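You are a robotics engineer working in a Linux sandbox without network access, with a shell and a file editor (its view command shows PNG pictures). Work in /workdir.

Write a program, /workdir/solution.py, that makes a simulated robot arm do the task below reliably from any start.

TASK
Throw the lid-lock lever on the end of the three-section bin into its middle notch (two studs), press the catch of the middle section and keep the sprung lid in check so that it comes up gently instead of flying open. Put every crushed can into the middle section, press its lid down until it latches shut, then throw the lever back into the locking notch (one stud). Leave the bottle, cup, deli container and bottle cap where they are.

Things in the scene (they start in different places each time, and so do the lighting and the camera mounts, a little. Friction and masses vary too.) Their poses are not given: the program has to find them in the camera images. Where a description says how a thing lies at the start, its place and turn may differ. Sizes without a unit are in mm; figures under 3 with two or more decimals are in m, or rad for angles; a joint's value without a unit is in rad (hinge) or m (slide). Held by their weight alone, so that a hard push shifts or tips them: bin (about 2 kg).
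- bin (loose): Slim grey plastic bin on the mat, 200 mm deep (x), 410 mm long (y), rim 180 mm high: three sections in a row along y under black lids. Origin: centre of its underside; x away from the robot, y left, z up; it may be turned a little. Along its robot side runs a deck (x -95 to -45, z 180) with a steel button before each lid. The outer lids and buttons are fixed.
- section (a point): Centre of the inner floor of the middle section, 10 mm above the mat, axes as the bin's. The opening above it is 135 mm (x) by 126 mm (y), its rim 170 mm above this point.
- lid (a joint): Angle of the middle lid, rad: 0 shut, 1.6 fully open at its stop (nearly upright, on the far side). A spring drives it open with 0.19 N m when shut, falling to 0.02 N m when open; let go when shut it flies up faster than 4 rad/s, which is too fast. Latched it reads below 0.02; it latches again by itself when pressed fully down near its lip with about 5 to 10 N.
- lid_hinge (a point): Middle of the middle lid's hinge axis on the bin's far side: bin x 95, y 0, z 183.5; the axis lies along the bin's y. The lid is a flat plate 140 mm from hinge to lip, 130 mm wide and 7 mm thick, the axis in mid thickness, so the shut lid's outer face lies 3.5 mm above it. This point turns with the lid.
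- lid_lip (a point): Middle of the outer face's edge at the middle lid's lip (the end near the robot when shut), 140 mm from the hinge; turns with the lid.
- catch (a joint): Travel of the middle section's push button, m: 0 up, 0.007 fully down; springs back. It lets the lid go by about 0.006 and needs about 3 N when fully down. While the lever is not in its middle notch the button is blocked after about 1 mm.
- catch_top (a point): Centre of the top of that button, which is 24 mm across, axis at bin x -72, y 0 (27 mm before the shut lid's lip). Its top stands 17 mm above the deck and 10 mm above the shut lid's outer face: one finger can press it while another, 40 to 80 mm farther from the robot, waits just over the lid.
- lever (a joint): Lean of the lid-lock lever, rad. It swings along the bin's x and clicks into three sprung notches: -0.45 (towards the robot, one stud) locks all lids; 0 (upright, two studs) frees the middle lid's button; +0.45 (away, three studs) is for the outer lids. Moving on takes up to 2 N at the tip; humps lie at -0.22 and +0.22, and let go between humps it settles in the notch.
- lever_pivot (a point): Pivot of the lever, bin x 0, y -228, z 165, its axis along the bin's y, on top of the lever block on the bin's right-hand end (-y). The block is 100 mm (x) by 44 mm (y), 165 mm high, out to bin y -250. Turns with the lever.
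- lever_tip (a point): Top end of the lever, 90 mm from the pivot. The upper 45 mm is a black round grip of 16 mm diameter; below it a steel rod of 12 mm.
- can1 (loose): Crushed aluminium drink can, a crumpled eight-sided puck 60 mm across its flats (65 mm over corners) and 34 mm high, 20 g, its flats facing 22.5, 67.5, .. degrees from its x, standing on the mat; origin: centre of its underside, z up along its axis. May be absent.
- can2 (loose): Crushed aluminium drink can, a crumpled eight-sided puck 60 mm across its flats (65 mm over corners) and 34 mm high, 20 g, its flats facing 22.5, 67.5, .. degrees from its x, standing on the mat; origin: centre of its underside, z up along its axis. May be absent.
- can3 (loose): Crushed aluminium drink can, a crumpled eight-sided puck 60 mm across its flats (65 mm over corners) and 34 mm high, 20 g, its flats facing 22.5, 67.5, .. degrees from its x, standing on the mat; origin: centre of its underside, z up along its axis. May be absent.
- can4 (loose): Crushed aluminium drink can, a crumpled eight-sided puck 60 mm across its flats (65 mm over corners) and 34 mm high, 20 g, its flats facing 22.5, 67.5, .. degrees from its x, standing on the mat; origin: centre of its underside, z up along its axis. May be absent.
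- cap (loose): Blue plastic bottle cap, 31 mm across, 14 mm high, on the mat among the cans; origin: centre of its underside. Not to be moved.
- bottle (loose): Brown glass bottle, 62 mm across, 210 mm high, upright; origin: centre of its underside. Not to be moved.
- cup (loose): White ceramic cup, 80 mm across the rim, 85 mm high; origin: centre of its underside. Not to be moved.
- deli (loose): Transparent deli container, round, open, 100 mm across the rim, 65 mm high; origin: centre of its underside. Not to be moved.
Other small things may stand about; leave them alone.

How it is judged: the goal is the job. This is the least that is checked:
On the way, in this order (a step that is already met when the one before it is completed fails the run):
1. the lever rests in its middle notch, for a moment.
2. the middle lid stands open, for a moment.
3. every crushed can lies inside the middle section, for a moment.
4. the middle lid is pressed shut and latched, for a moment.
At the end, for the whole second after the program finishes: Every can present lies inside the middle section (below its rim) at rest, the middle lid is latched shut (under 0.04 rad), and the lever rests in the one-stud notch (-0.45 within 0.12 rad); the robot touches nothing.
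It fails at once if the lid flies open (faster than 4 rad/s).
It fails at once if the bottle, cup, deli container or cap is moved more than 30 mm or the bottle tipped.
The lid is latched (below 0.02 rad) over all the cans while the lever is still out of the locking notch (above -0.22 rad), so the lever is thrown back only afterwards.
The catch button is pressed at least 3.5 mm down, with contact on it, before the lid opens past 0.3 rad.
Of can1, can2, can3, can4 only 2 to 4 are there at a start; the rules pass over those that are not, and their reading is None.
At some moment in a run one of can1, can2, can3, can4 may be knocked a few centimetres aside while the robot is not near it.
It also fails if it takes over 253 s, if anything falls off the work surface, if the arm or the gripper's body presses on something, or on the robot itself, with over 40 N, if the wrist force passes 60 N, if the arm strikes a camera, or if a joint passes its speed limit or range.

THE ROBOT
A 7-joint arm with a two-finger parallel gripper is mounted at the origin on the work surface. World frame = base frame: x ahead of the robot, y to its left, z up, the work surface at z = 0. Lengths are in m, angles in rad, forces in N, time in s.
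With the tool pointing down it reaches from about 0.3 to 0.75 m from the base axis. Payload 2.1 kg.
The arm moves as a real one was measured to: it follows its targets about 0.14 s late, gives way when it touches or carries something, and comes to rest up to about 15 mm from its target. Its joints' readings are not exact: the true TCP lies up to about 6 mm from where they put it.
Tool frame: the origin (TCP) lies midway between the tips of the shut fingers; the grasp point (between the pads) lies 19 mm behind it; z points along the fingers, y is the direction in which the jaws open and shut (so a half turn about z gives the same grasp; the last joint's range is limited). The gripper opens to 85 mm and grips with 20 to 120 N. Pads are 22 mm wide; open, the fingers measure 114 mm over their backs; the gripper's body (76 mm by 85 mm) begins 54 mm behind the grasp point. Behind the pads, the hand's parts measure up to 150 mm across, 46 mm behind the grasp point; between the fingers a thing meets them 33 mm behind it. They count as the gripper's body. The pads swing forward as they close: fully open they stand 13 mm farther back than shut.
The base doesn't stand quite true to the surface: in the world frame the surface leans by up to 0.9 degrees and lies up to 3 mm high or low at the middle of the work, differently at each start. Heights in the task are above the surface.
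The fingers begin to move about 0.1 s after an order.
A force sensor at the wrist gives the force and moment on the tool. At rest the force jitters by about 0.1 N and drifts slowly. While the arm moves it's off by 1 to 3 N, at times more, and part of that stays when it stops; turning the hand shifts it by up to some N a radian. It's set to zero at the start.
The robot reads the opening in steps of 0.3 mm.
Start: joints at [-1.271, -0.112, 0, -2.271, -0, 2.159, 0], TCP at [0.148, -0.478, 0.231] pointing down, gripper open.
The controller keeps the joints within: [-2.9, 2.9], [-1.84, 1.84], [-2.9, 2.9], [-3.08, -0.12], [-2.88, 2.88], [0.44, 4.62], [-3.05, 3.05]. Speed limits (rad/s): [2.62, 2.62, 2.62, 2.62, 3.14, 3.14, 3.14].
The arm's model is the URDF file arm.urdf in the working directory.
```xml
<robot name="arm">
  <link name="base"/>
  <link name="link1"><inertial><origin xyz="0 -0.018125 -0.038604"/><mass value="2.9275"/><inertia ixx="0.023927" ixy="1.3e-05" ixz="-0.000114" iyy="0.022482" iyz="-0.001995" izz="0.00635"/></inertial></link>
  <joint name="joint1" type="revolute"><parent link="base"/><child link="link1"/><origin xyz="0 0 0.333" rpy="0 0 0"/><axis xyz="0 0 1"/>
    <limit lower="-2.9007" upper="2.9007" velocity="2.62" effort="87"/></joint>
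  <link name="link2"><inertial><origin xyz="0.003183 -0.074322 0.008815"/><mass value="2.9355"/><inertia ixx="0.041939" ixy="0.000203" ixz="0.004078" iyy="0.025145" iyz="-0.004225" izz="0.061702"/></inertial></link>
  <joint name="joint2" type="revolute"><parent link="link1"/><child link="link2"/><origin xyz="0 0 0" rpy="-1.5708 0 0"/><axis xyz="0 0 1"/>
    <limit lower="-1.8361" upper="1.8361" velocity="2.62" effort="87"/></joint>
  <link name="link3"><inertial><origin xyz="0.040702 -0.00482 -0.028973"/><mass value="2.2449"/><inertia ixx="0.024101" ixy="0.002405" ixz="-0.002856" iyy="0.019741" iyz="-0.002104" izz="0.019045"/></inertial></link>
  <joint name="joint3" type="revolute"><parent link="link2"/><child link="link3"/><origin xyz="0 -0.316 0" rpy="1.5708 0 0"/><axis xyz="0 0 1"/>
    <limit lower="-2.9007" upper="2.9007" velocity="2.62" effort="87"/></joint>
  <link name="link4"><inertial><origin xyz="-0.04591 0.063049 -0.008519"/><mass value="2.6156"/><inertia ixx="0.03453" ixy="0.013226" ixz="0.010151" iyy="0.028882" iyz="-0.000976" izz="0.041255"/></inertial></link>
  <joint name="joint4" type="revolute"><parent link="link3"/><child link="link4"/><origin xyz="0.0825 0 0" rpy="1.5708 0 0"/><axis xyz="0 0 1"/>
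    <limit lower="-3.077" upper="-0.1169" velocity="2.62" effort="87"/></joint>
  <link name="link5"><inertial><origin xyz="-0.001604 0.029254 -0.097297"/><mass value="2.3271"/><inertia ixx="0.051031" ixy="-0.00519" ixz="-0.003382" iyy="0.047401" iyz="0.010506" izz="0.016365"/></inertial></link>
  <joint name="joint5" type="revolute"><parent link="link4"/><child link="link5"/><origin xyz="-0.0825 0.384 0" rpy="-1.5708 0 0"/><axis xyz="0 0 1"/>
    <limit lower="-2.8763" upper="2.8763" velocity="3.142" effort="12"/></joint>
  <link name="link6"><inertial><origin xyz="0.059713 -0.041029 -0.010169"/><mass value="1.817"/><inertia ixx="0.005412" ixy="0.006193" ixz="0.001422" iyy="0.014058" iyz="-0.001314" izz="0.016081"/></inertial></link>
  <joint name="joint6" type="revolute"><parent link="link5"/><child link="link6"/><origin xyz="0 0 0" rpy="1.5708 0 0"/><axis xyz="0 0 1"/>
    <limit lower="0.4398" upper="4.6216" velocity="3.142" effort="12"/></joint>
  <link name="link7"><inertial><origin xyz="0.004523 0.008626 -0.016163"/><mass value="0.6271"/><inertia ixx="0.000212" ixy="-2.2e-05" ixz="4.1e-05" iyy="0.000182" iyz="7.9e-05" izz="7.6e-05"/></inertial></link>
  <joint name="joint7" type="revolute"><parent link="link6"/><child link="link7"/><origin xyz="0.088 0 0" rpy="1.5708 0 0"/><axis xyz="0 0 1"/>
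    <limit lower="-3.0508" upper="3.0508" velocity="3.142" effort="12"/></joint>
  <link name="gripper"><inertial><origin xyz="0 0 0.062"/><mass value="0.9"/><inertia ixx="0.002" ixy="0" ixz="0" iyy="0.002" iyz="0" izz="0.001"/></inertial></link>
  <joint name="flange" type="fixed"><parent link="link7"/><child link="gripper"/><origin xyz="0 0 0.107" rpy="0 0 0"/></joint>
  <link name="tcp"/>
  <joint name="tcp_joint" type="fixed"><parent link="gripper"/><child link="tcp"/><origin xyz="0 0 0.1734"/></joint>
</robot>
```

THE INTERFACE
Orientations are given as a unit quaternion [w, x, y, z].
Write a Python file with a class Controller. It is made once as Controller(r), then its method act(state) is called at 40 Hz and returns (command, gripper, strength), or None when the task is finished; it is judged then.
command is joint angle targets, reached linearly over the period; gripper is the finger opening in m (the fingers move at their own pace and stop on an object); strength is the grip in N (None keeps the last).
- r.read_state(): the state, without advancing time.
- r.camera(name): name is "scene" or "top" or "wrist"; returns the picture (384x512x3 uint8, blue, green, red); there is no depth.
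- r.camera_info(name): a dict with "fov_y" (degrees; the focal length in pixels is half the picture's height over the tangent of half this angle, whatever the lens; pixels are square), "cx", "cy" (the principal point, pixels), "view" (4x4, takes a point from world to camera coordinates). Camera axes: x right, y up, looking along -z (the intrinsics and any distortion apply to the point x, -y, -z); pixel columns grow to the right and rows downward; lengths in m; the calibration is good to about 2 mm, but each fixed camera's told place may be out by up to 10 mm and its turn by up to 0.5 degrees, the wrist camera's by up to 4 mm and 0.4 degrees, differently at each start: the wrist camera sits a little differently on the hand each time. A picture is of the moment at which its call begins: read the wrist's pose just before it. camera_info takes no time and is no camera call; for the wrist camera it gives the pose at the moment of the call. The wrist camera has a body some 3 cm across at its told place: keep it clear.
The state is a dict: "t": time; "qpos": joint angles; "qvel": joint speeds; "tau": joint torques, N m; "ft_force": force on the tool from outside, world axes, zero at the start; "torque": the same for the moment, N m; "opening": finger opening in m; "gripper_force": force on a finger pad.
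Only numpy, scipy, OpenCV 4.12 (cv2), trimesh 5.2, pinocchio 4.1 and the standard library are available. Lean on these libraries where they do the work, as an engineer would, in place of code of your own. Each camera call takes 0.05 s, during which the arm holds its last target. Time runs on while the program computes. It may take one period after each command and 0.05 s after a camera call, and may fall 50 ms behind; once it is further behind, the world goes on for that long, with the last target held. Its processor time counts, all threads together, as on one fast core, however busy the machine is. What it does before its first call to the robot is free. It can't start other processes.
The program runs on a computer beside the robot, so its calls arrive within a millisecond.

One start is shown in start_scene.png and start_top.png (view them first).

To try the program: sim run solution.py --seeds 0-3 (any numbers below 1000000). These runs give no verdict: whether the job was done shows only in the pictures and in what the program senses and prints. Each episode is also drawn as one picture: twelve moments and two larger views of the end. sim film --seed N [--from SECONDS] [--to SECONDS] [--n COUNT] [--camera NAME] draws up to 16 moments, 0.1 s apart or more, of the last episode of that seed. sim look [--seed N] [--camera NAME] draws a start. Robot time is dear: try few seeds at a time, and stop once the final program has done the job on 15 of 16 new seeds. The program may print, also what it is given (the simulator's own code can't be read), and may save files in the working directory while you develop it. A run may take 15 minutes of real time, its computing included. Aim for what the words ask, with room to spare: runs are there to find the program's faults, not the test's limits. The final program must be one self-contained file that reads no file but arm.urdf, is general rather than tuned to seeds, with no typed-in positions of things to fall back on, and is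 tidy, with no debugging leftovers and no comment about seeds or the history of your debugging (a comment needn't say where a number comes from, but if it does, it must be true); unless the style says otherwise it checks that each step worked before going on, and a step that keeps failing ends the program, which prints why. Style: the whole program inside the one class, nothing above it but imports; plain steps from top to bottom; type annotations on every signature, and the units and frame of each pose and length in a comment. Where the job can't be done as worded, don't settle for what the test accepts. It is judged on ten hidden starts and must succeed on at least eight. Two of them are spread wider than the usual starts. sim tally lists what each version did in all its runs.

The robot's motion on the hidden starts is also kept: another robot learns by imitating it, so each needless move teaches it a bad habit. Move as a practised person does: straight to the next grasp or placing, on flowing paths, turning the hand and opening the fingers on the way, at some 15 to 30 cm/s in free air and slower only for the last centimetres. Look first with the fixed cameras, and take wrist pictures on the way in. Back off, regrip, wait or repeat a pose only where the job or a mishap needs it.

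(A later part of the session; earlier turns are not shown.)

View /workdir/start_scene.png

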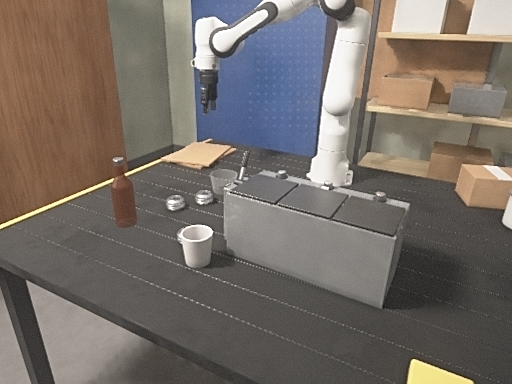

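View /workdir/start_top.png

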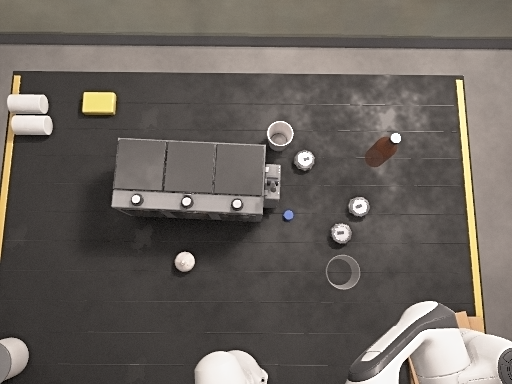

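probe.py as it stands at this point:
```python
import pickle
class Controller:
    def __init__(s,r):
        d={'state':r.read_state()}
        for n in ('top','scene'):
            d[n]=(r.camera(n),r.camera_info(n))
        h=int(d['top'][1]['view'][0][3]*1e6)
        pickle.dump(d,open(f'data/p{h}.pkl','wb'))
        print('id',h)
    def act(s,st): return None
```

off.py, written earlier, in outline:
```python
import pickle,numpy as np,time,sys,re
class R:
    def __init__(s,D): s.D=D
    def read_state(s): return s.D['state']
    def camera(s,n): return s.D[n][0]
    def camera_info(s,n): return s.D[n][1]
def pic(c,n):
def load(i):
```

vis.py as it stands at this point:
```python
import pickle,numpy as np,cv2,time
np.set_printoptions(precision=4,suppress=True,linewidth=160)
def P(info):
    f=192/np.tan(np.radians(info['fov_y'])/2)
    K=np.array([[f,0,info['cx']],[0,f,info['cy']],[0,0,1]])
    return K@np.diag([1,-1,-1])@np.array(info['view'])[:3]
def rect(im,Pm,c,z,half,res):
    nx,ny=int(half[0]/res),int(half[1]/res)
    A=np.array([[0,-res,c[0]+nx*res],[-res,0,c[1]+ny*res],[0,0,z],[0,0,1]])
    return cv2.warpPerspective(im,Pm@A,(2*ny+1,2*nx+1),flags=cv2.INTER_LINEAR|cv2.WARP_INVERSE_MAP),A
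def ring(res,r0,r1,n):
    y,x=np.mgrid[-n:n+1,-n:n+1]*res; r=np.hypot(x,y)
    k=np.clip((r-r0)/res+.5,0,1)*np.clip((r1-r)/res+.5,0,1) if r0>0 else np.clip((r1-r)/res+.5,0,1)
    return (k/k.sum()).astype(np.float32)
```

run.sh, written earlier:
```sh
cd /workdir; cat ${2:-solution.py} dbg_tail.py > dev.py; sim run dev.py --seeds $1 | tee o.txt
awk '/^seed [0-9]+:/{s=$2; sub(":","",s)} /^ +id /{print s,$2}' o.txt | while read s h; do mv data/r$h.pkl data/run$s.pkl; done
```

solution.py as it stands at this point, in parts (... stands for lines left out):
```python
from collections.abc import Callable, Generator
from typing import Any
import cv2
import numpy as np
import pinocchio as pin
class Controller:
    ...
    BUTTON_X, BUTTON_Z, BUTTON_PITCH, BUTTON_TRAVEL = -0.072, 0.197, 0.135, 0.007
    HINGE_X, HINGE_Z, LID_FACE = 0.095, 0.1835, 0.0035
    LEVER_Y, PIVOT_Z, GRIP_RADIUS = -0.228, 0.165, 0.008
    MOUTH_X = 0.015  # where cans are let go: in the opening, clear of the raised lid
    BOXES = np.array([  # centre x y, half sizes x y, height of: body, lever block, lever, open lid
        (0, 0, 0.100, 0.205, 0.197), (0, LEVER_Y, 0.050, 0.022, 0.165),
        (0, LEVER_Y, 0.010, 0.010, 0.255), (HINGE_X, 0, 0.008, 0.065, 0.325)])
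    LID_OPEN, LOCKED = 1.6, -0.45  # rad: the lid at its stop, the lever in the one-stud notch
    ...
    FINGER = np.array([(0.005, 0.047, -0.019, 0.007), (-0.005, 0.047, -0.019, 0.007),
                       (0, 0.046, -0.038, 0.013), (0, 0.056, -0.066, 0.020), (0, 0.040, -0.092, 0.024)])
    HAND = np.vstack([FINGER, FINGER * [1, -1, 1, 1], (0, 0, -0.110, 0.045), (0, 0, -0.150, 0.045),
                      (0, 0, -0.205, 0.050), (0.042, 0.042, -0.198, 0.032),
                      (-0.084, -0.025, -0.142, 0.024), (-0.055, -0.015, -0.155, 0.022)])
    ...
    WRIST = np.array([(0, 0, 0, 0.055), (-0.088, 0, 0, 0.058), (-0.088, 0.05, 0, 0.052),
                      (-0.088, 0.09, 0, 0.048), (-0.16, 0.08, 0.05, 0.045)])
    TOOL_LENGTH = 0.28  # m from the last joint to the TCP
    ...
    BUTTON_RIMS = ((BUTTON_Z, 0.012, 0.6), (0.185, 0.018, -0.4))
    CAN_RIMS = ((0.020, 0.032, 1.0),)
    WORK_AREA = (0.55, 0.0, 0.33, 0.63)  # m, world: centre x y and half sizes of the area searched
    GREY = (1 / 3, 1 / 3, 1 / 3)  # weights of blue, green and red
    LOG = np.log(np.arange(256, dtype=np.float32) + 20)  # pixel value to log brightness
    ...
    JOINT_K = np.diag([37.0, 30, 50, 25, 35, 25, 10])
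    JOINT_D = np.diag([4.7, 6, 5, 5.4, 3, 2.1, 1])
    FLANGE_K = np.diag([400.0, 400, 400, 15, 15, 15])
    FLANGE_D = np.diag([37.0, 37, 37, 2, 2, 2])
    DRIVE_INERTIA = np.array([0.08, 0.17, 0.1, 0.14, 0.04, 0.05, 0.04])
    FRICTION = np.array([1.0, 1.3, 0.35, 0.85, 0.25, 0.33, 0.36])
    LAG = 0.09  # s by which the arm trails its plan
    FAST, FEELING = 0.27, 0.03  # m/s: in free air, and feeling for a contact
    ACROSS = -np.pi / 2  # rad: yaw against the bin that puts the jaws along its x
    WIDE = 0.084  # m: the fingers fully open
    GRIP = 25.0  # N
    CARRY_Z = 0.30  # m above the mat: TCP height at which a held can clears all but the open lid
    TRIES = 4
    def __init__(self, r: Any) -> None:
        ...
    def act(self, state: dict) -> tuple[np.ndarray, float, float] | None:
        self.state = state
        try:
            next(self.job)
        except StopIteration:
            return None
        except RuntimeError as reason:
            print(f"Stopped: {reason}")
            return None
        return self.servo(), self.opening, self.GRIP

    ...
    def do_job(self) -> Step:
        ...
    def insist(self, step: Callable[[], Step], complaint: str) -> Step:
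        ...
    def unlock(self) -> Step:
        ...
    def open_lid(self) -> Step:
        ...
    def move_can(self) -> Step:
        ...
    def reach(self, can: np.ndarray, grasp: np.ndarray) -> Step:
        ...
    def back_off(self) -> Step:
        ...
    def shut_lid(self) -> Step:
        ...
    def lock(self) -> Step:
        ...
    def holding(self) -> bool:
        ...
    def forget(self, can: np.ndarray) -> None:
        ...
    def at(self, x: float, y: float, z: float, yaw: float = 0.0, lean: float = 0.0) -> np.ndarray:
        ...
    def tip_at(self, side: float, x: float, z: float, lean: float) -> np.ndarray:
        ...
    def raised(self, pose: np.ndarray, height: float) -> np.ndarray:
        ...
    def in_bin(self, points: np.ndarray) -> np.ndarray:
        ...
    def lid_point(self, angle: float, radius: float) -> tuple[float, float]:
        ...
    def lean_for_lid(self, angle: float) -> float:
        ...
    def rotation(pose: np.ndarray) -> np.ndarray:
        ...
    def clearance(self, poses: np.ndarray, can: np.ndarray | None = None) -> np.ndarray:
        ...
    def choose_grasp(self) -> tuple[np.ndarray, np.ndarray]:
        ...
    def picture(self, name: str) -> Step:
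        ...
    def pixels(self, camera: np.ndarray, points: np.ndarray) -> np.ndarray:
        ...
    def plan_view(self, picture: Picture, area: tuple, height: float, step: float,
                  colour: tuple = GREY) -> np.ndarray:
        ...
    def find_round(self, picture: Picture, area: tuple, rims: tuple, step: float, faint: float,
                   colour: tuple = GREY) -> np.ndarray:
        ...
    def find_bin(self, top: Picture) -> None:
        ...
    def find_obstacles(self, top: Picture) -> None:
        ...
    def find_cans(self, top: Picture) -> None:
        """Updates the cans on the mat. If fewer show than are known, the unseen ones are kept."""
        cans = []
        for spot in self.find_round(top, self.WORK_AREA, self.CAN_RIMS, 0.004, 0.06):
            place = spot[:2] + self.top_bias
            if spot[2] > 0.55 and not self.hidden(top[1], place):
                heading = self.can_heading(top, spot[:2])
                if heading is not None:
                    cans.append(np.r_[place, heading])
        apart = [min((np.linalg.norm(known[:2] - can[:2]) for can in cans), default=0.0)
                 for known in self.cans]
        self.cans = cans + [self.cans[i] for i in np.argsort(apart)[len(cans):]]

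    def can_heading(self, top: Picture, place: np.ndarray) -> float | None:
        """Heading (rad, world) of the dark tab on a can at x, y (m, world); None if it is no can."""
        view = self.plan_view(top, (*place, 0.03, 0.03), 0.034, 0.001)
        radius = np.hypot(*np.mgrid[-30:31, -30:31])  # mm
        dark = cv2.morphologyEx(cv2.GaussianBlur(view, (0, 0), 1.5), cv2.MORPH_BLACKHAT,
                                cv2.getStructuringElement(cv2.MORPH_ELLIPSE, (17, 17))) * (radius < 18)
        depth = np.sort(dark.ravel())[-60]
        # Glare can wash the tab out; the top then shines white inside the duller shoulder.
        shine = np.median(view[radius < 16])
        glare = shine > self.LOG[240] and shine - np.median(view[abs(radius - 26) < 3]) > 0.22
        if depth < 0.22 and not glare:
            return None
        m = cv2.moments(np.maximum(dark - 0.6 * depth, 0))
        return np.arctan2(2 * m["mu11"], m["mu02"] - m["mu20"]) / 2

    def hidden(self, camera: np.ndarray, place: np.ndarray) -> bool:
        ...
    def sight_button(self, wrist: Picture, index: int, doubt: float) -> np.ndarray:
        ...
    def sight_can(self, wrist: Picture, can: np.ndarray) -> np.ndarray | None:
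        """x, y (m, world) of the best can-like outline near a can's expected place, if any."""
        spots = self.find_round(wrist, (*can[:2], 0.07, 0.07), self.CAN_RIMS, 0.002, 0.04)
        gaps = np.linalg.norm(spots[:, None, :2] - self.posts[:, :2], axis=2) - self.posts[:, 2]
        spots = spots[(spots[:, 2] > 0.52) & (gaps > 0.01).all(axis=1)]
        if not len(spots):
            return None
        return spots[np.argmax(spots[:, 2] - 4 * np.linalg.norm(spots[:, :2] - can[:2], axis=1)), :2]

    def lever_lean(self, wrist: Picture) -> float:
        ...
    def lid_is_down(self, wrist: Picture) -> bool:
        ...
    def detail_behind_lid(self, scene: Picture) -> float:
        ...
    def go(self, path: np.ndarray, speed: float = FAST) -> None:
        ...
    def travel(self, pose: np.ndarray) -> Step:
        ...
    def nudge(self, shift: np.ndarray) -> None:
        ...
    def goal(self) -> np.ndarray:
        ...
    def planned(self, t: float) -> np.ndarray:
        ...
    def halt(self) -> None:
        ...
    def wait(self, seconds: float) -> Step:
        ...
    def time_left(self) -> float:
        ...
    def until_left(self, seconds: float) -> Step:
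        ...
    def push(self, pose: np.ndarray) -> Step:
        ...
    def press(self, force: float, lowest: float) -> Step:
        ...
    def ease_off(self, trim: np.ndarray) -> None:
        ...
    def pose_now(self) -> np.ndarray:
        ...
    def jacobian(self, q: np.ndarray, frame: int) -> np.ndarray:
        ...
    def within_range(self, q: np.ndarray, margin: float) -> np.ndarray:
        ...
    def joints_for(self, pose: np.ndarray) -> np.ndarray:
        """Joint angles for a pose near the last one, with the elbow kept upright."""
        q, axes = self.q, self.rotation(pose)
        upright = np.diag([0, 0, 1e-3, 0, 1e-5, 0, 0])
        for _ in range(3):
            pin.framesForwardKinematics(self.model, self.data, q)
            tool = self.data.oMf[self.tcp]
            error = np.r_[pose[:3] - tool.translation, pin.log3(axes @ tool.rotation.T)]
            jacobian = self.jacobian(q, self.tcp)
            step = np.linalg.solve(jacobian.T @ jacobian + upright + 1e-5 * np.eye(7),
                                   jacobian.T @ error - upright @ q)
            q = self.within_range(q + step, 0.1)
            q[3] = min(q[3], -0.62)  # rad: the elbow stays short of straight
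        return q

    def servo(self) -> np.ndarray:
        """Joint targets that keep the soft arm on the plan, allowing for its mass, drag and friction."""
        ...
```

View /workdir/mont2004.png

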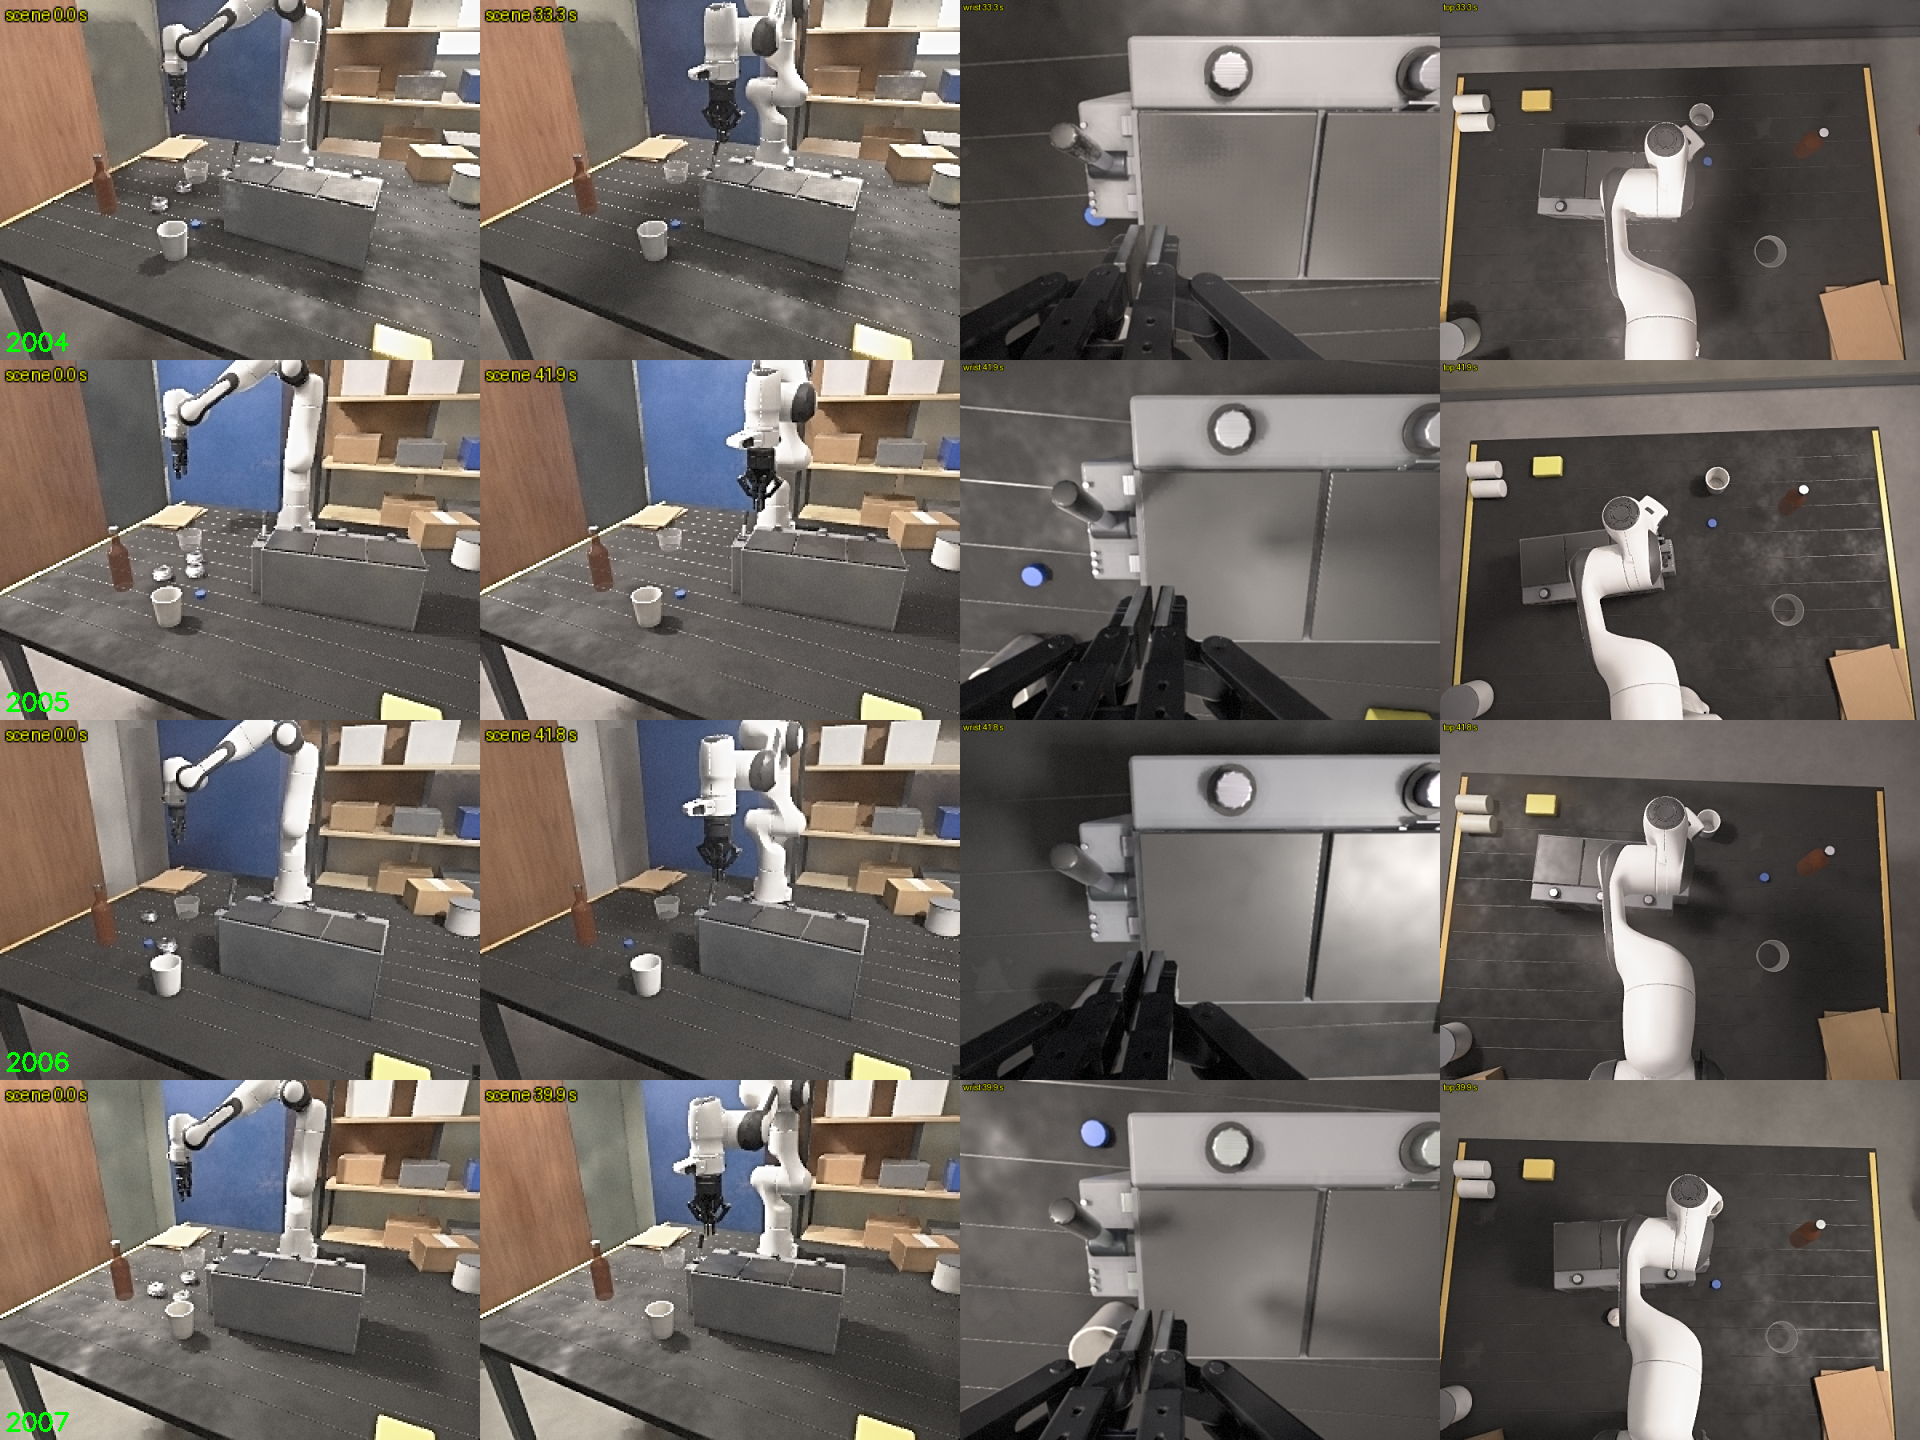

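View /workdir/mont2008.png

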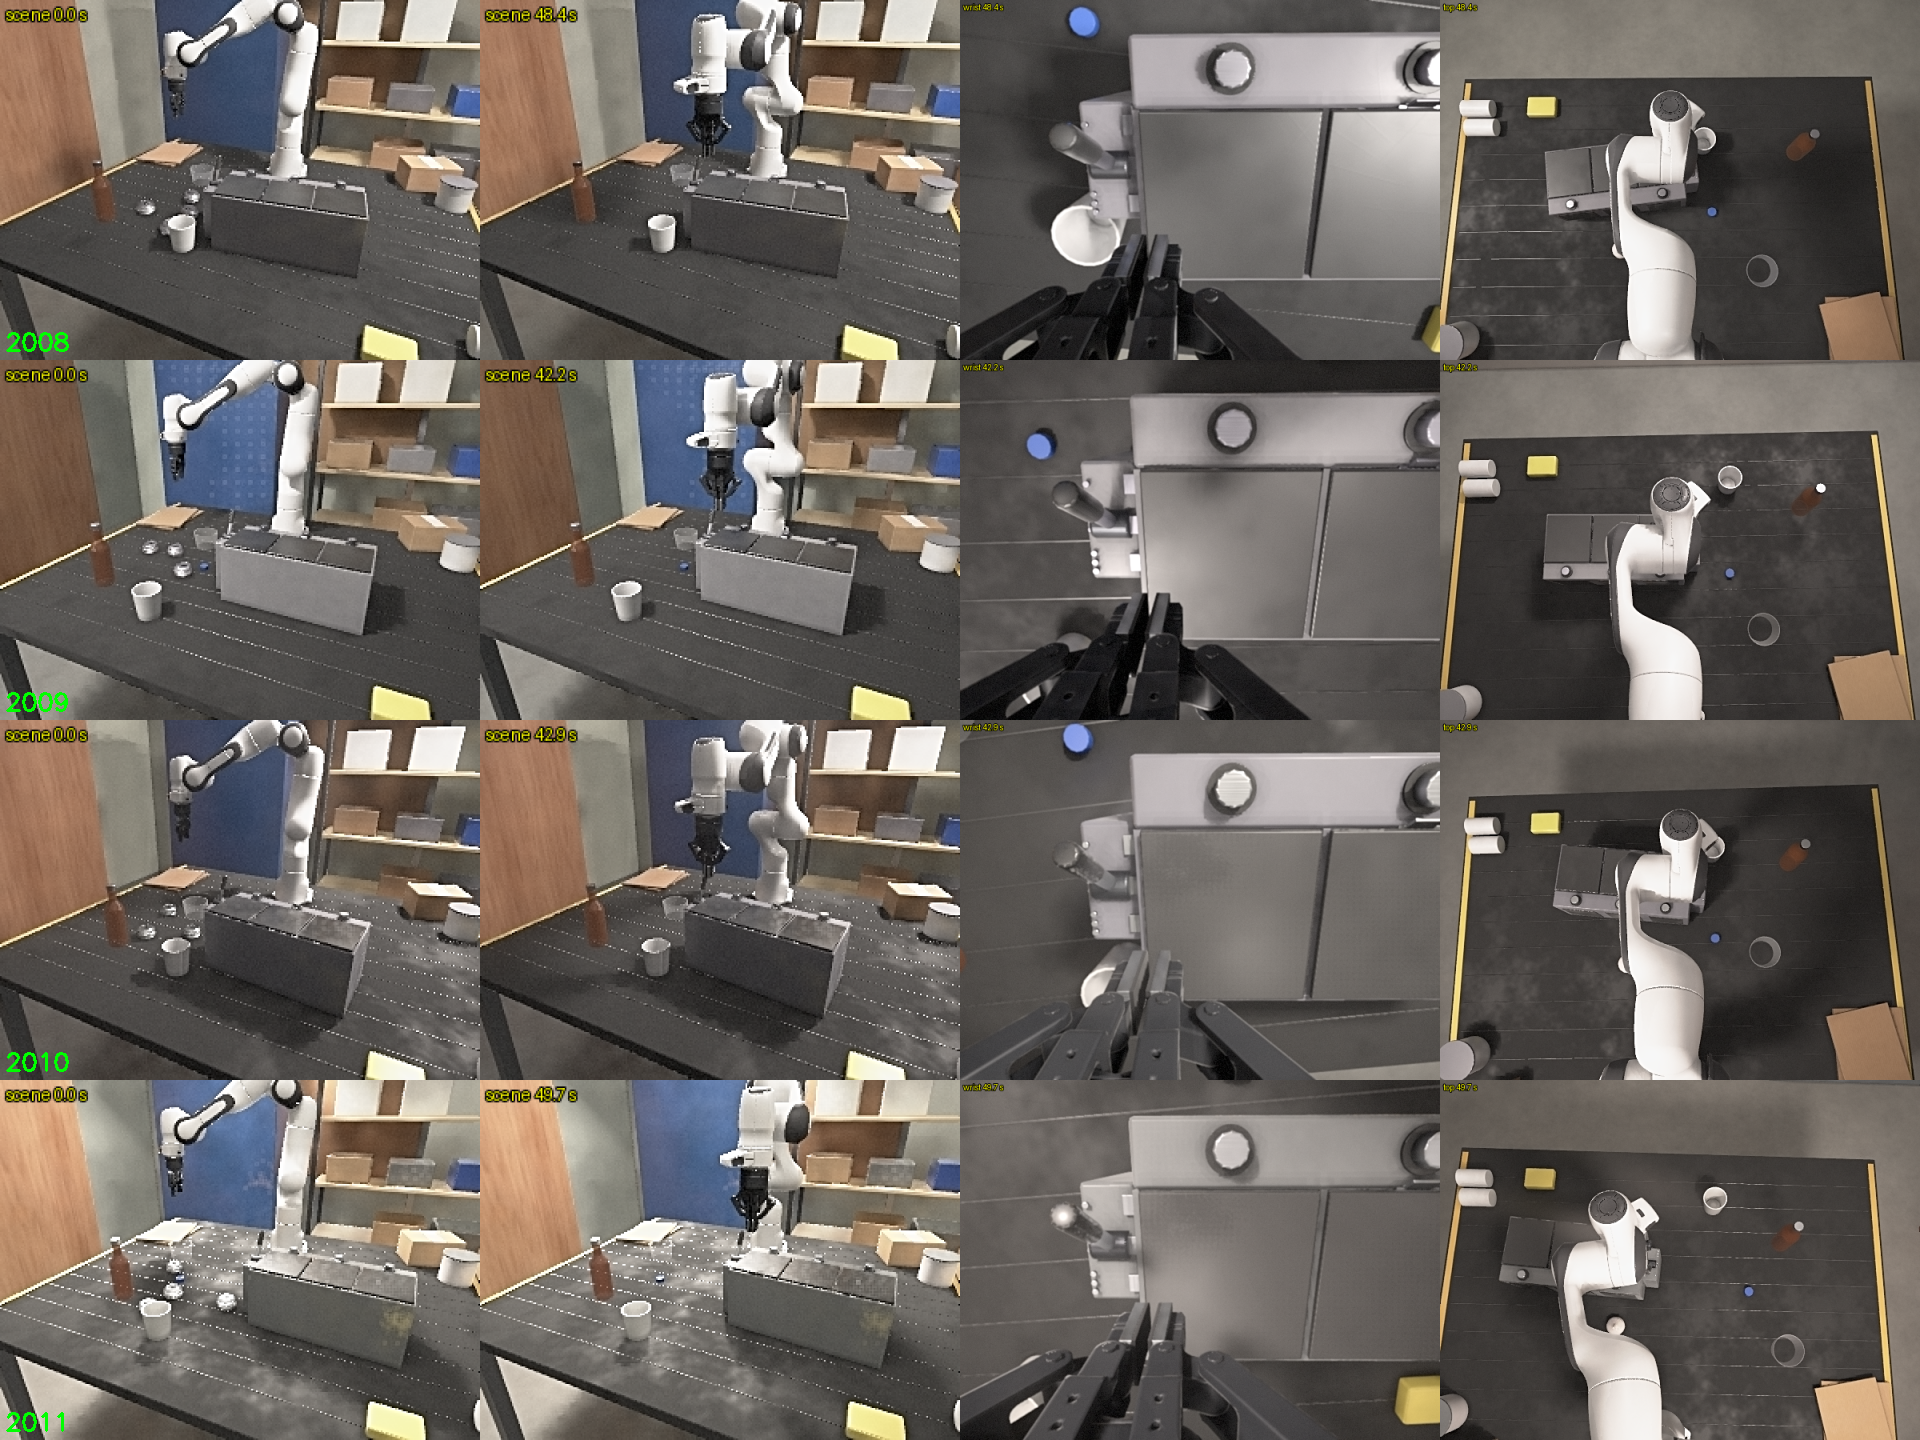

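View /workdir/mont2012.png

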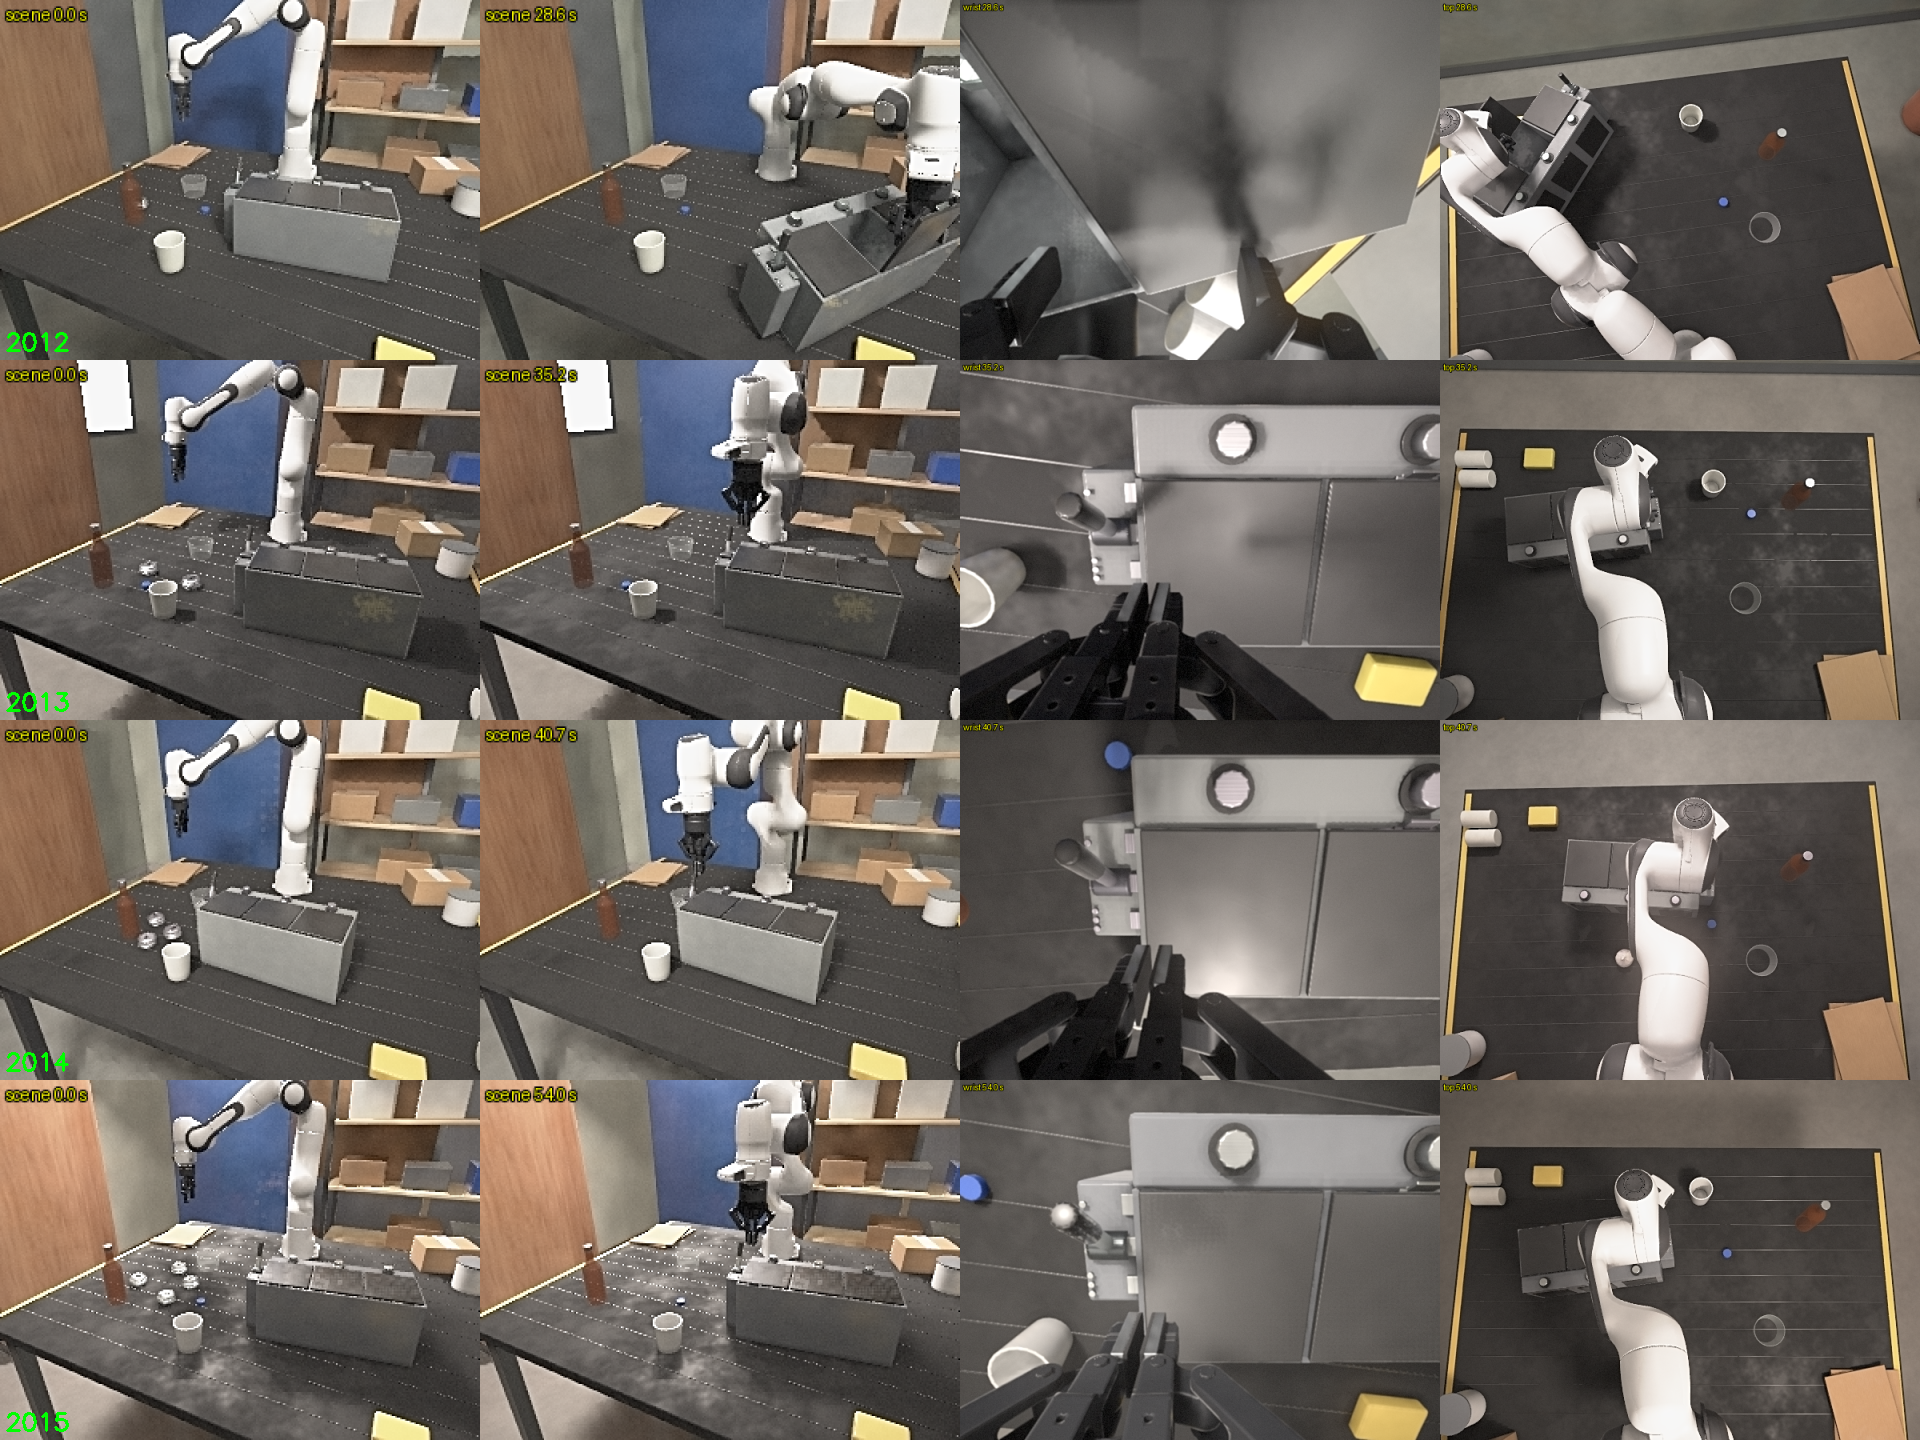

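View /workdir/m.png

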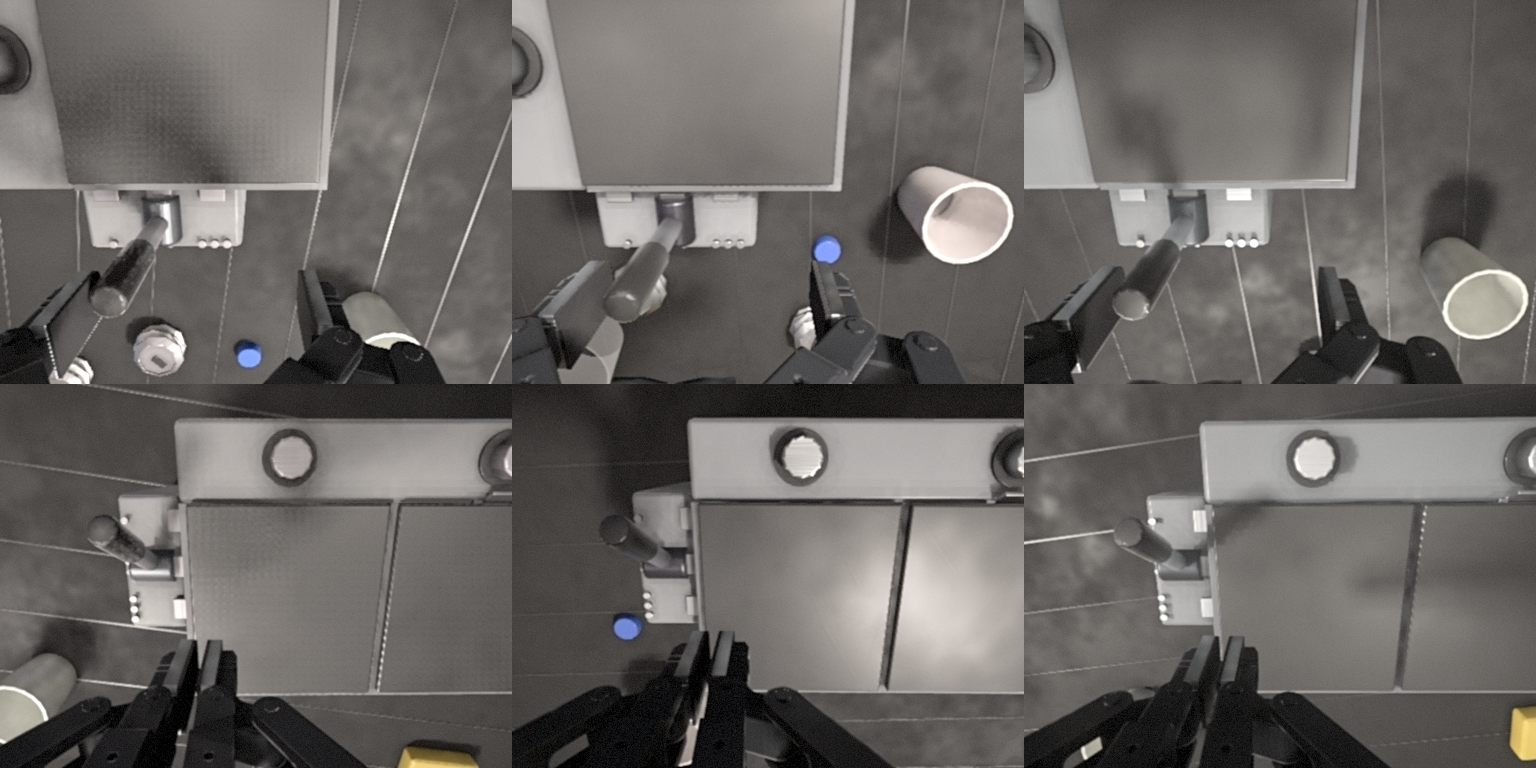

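```bash
cd /workdir; sim run probe.py --seeds 2012 > o.txt; mv data/p$(grep ' id ' o.txt | awk '{print $2}').pkl data/s2012.pkl
mkdir -p looks; for s in $(seq 2000 2015) $(seq 3000 3119); do f=$(sim look --seed $s --camera top | awk '{print $2}'); mv $f looks/$s.png; done
cat > t7.py <<'E'
from off import *
import cv2,glob
from vis import P,rect
items=[]
def feats(c,top,tag):
    n=0
    for s in c.find_round(top,c.WORK_AREA,c.CAN_RIMS,.004,.06):
        if s[2]<.45 or c.hidden(top[1],s[:2]): continue
        v=c.plan_view(top,(*s[:2],.03,.03),.034,.001); r=np.hypot(*np.mgrid[-30:31,-30:31])
        dark=cv2.morphologyEx(cv2.GaussianBlur(v,(0,0),1.5),cv2.MORPH_BLACKHAT,cv2.getStructuringElement(cv2.MORPH_ELLIPSE,(17,17)))*(r<18)
        d=np.sort(dark.ravel())[-60]; sh=np.median(v[r<16]); st=sh-np.median(v[abs(r-26)<3])
        C,_=rect(top[0],top[1],s[:2],.028,(.045,.045),.0008)
        items.append(dict(tag=tag,xy=s[:2],fit=s[2],d=d,sh=np.exp(sh)-20,st=st,C=C))
c,top=load(2012); c.find_bin(top); c.find_cans(top); print(c.cans); feats(c,top,'p2012')
D=pickle.load(open('data/s3.pkl','rb')); cnt={}
for f in sorted(glob.glob('looks/*.png')):
    D['top']=(cv2.imread(f),D['top'][1]); c=Controller(R(D)); top=pic(c,'top')
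    try: c.find_bin(top)
    except RuntimeError: print('no bin',f); continue
    c.find_cans(top); cnt[f[6:10]]=len(c.cans); feats(c,top,f[6:10])
print({k:v for k,v in cnt.items() if k[0]=='2' or v<2 or v>4})
for f in glob.glob('data/run[0-9]*.pkl'):
    for p in pickle.load(open(f,'rb'))[1][2:]:
        if p[0]=='top': c,top=ctl(p); feats(c,top,'r'+f[8:-4])
pickle.dump(items,open('data/items.pkl','wb'))
amb=[i for i in items if not(i['fit']>.8 and i['d']>.3) and (i['d']>.16 or (i['st']>.16 and i['sh']>215))]
amb.sort(key=lambda i:i['fit']); print(len(items),len(amb))
I=[]
for i in amb[:140]:
    C=i['C'].copy(); cv2.putText(C,'%s f%.2f'%(i['tag'],i['fit']),(0,10),0,.38,(0,255,0)); cv2.putText(C,'%.2f %.2f %d'%(i['d'],i['st'],i['sh']),(0,108),0,.38,(0,255,0)); I.append(C)
I+=[I[0]*0]*(-len(I)%14)
cv2.imwrite('m.png',np.vstack([np.hstack(I[k:k+14]) for k in range(0,len(I),14)]))
E
python3 t7.py
```

View /workdir/m.png

```text
[array([ 0.5314, -0.4392, -1.384 ]), array([ 0.6817, -0.1963,  1.3284])]
{'2000': 4, '2001': 2, '2002': 2, '2003': 3, '2004': 2, '2005': 3, '2006': 3, '2007': 3, '2008': 4, '2009': 3, '2010': 3, '2011': 4, '2012': 2, '2013': 2, '2014': 3, '2015': 4}
787 49
```

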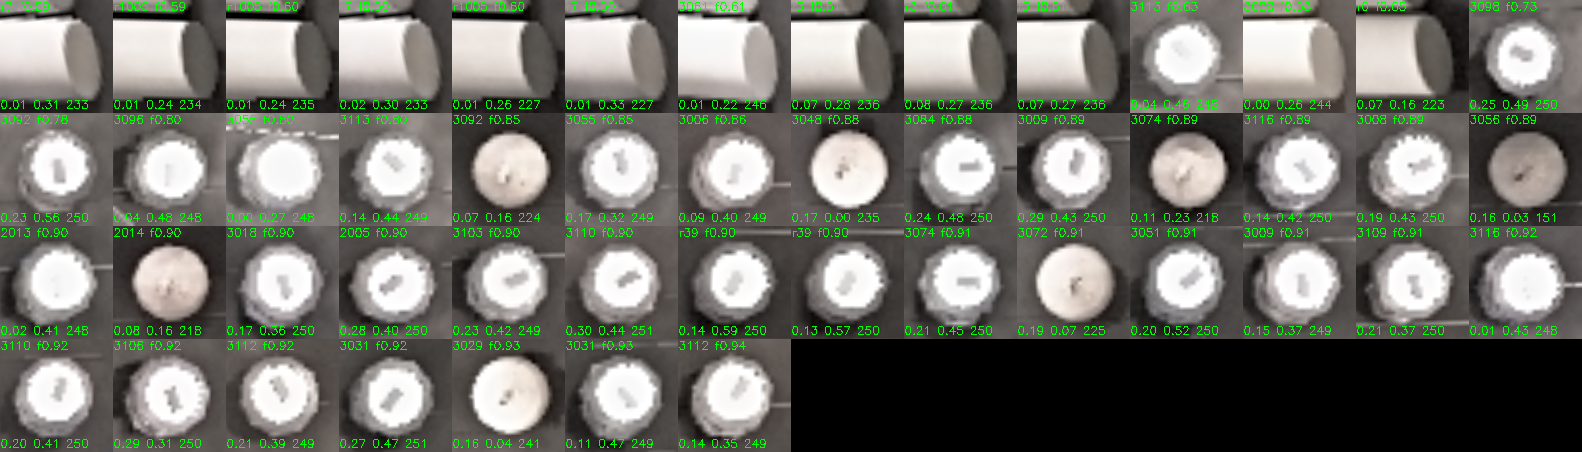

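```bash
cd /workdir; python3 - <<'E'
s=open('solution.py').read()
def rep(a,b):
    global s
    assert a in s,a
    s=s.replace(a,b)
rep('''            if spot[2] > 0.55 and not self.hidden(top[1], place):
''','''            if spot[2] > 0.5 and self.may_hold_can(place) and not self.hidden(top[1], place):
''')
rep("shine > self.LOG[240]","shine > self.LOG[243]")
rep("if depth < 0.22 and","if depth < 0.25 and")
rep('''    def can_heading(''','''    def may_hold_can(self, place: np.ndarray) -> bool:
        """Whether x, y (m, world) lies within the arm's reach and outside the known obstacles."""
        gaps = np.linalg.norm(place - self.posts[:, :2], axis=1) - self.posts[:, 2]
        return bool(0.26 < np.linalg.norm(place) < 0.81 and (gaps > 0.01).all())

    def can_heading(''')
rep('''        gaps = np.linalg.norm(spots[:, None, :2] - self.posts[:, :2], axis=2) - self.posts[:, 2]
        spots = spots[(spots[:, 2] > 0.52) & (gaps > 0.01).all(axis=1)]
''','''        spots = np.array([spot for spot in spots if spot[2] > 0.52 and self.may_hold_can(spot[:2])])
''')
rep('''            next(self.job)
        except StopIteration:
            return None
        except RuntimeError as reason:
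            print(f"Stopped: {reason}")
            return None
        return self.servo(), self.opening, self.GRIP
''','''            next(self.job)
            return self.servo(), self.opening, self.GRIP
        except StopIteration:
            return None
        except RuntimeError as reason:
            print(f"Stopped: {reason}")
            return None
''')
rep('''the elbow stays short of straight
        return q
''','''the elbow stays short of straight
        if np.linalg.norm(error[:3]) > 0.025:
            raise RuntimeError("the planned pose is out of reach")
        return q
''')
open('solution.py','w').write(s)
E
python3 dry.py | cut -c1-70; python3 off.py | head -1; python3 - <<'E'
import pickle,numpy as np
it=[i for i in pickle.load(open('/workdir/data/items.pkl','rb')) if .26<np.linalg.norm(i['xy'])<.81 and i['fit']>.5]
acc=[i for i in it if i['d']>=.25 or (i['sh']>243 and i['st']>.22)]; rej=[i for i in it if not(i['d']>=.25 or (i['sh']>243 and i['st']>.22))]
print(len(acc),'lowest fits',sorted(round(i['fit'],2) for i in acc)[:6],'min depth unsaturated',sorted(round(float(i['d']),2) for i in acc if i['sh']<=243)[:4])
print(len(rej),'max depth',sorted(round(float(i['d']),2) for i in rej)[-3:],'max step saturated',sorted(round(float(i['st']),2) for i in rej if i['sh']>243)[-3:], 'rejected, good outline, right side',[(i['tag'],i['xy'].round(2)) for i in rej if i['fit']>.7 and i['xy'][1]<0.05])
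E
bash run.sh 2012 | grep -E 'seed.*:|peaks|RETRY|Stopped|Trace|cans'; python3 - <<'E'
import sys; sys.path.insert(0,'/workdir')
from off import *
for p in pickle.load(open('/workdir/data/run2012.pkl','rb'))[1]:
    if p[0]=='top':
        c,top=ctl(p)
        for s in c.find_round(top,c.WORK_AREA,c.CAN_RIMS,.004,.06):
            if s[2]>.55 and np.linalg.norm(s[:2])>.81:
                v=c.plan_view(top,(*s[:2],.03,.03),.034,.001); r=np.hypot(*np.mgrid[-30:31,-30:31]); sh=np.median(v[r<16]); print(round(p[1]['t'],1),s,np.exp(sh)-20,sh-np.median(v[abs(r-26)<3]))
E
```

```text
(0.66, 0.25, 0.2) T 42 ik err 0.0000 at 28.9 v [0.595 0.961 0.007 1.24
(0.6, 0.4, -0.25) T 36 ik err 0.0000 at 9.2 v [0.737 0.901 0.005 1.366
(0.38, 0.05, 0.25) T 30 ik err 0.0000 at 4.5 v [0.698 0.893 0.    0.97
(0.38, 0.3, -0.25) T 22 ik err 0.0000 at 11.5 v [0.99  1.021 0.004 0.7
(0.68, 0.05, -0.2) T 23 ik err 0.0000 at 8.5 v [0.556 0.555 0.003 0.78
(0.5, 0.46, 0.25) T 27 ik err 0.0000 at 9.4 v [0.749 0.612 0.003 0.89 
442342423342222223234233432433323243343242234224 0.03743051599999703
472 lowest fits [np.float64(0.63), np.float64(0.73), np.float64(0.78), np.float64(0.8), np.float64(0.8), np.float64(0.8)] min depth unsaturated [0.32, 0.36, 0.36, 0.37]
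96 max depth [0.16, 0.17, 0.19] max step saturated [0.06, 0.08, 0.1] rejected, good outline, right side []
seed 2012: ran (34.12 s, 0.22 s of it while the program computed)
  peaks (forces smoothed over 0.04 s; joint_speed as a share of its limit): {'wrist_N': 14.9, 'joint_speed': 0.53}
    0.07 cans 2 moved 
    9.49 cans 2 moved [0.011, 0.012]
    16.22 cans 1 moved [0.0]
    25.19 cans 0 moved 
seed 2012 drawn, picture: /workdir/pics/film_97_2012.png
0.0 [0.744 0.616 0.576] 247.33292 0.15706873
9.4 [0.747 0.619 0.591] 240.65485 0.28878403
16.2 [0.826 0.424 0.591] 246.66632 0.0003323555
16.2 [0.746 0.619 0.588] 241.30743 0.2819395
25.1 [0.746 0.619 0.592] 240.97336 0.28151274
25.1 [0.826 0.424 0.59 ] 246.66632 0.0009965897
```

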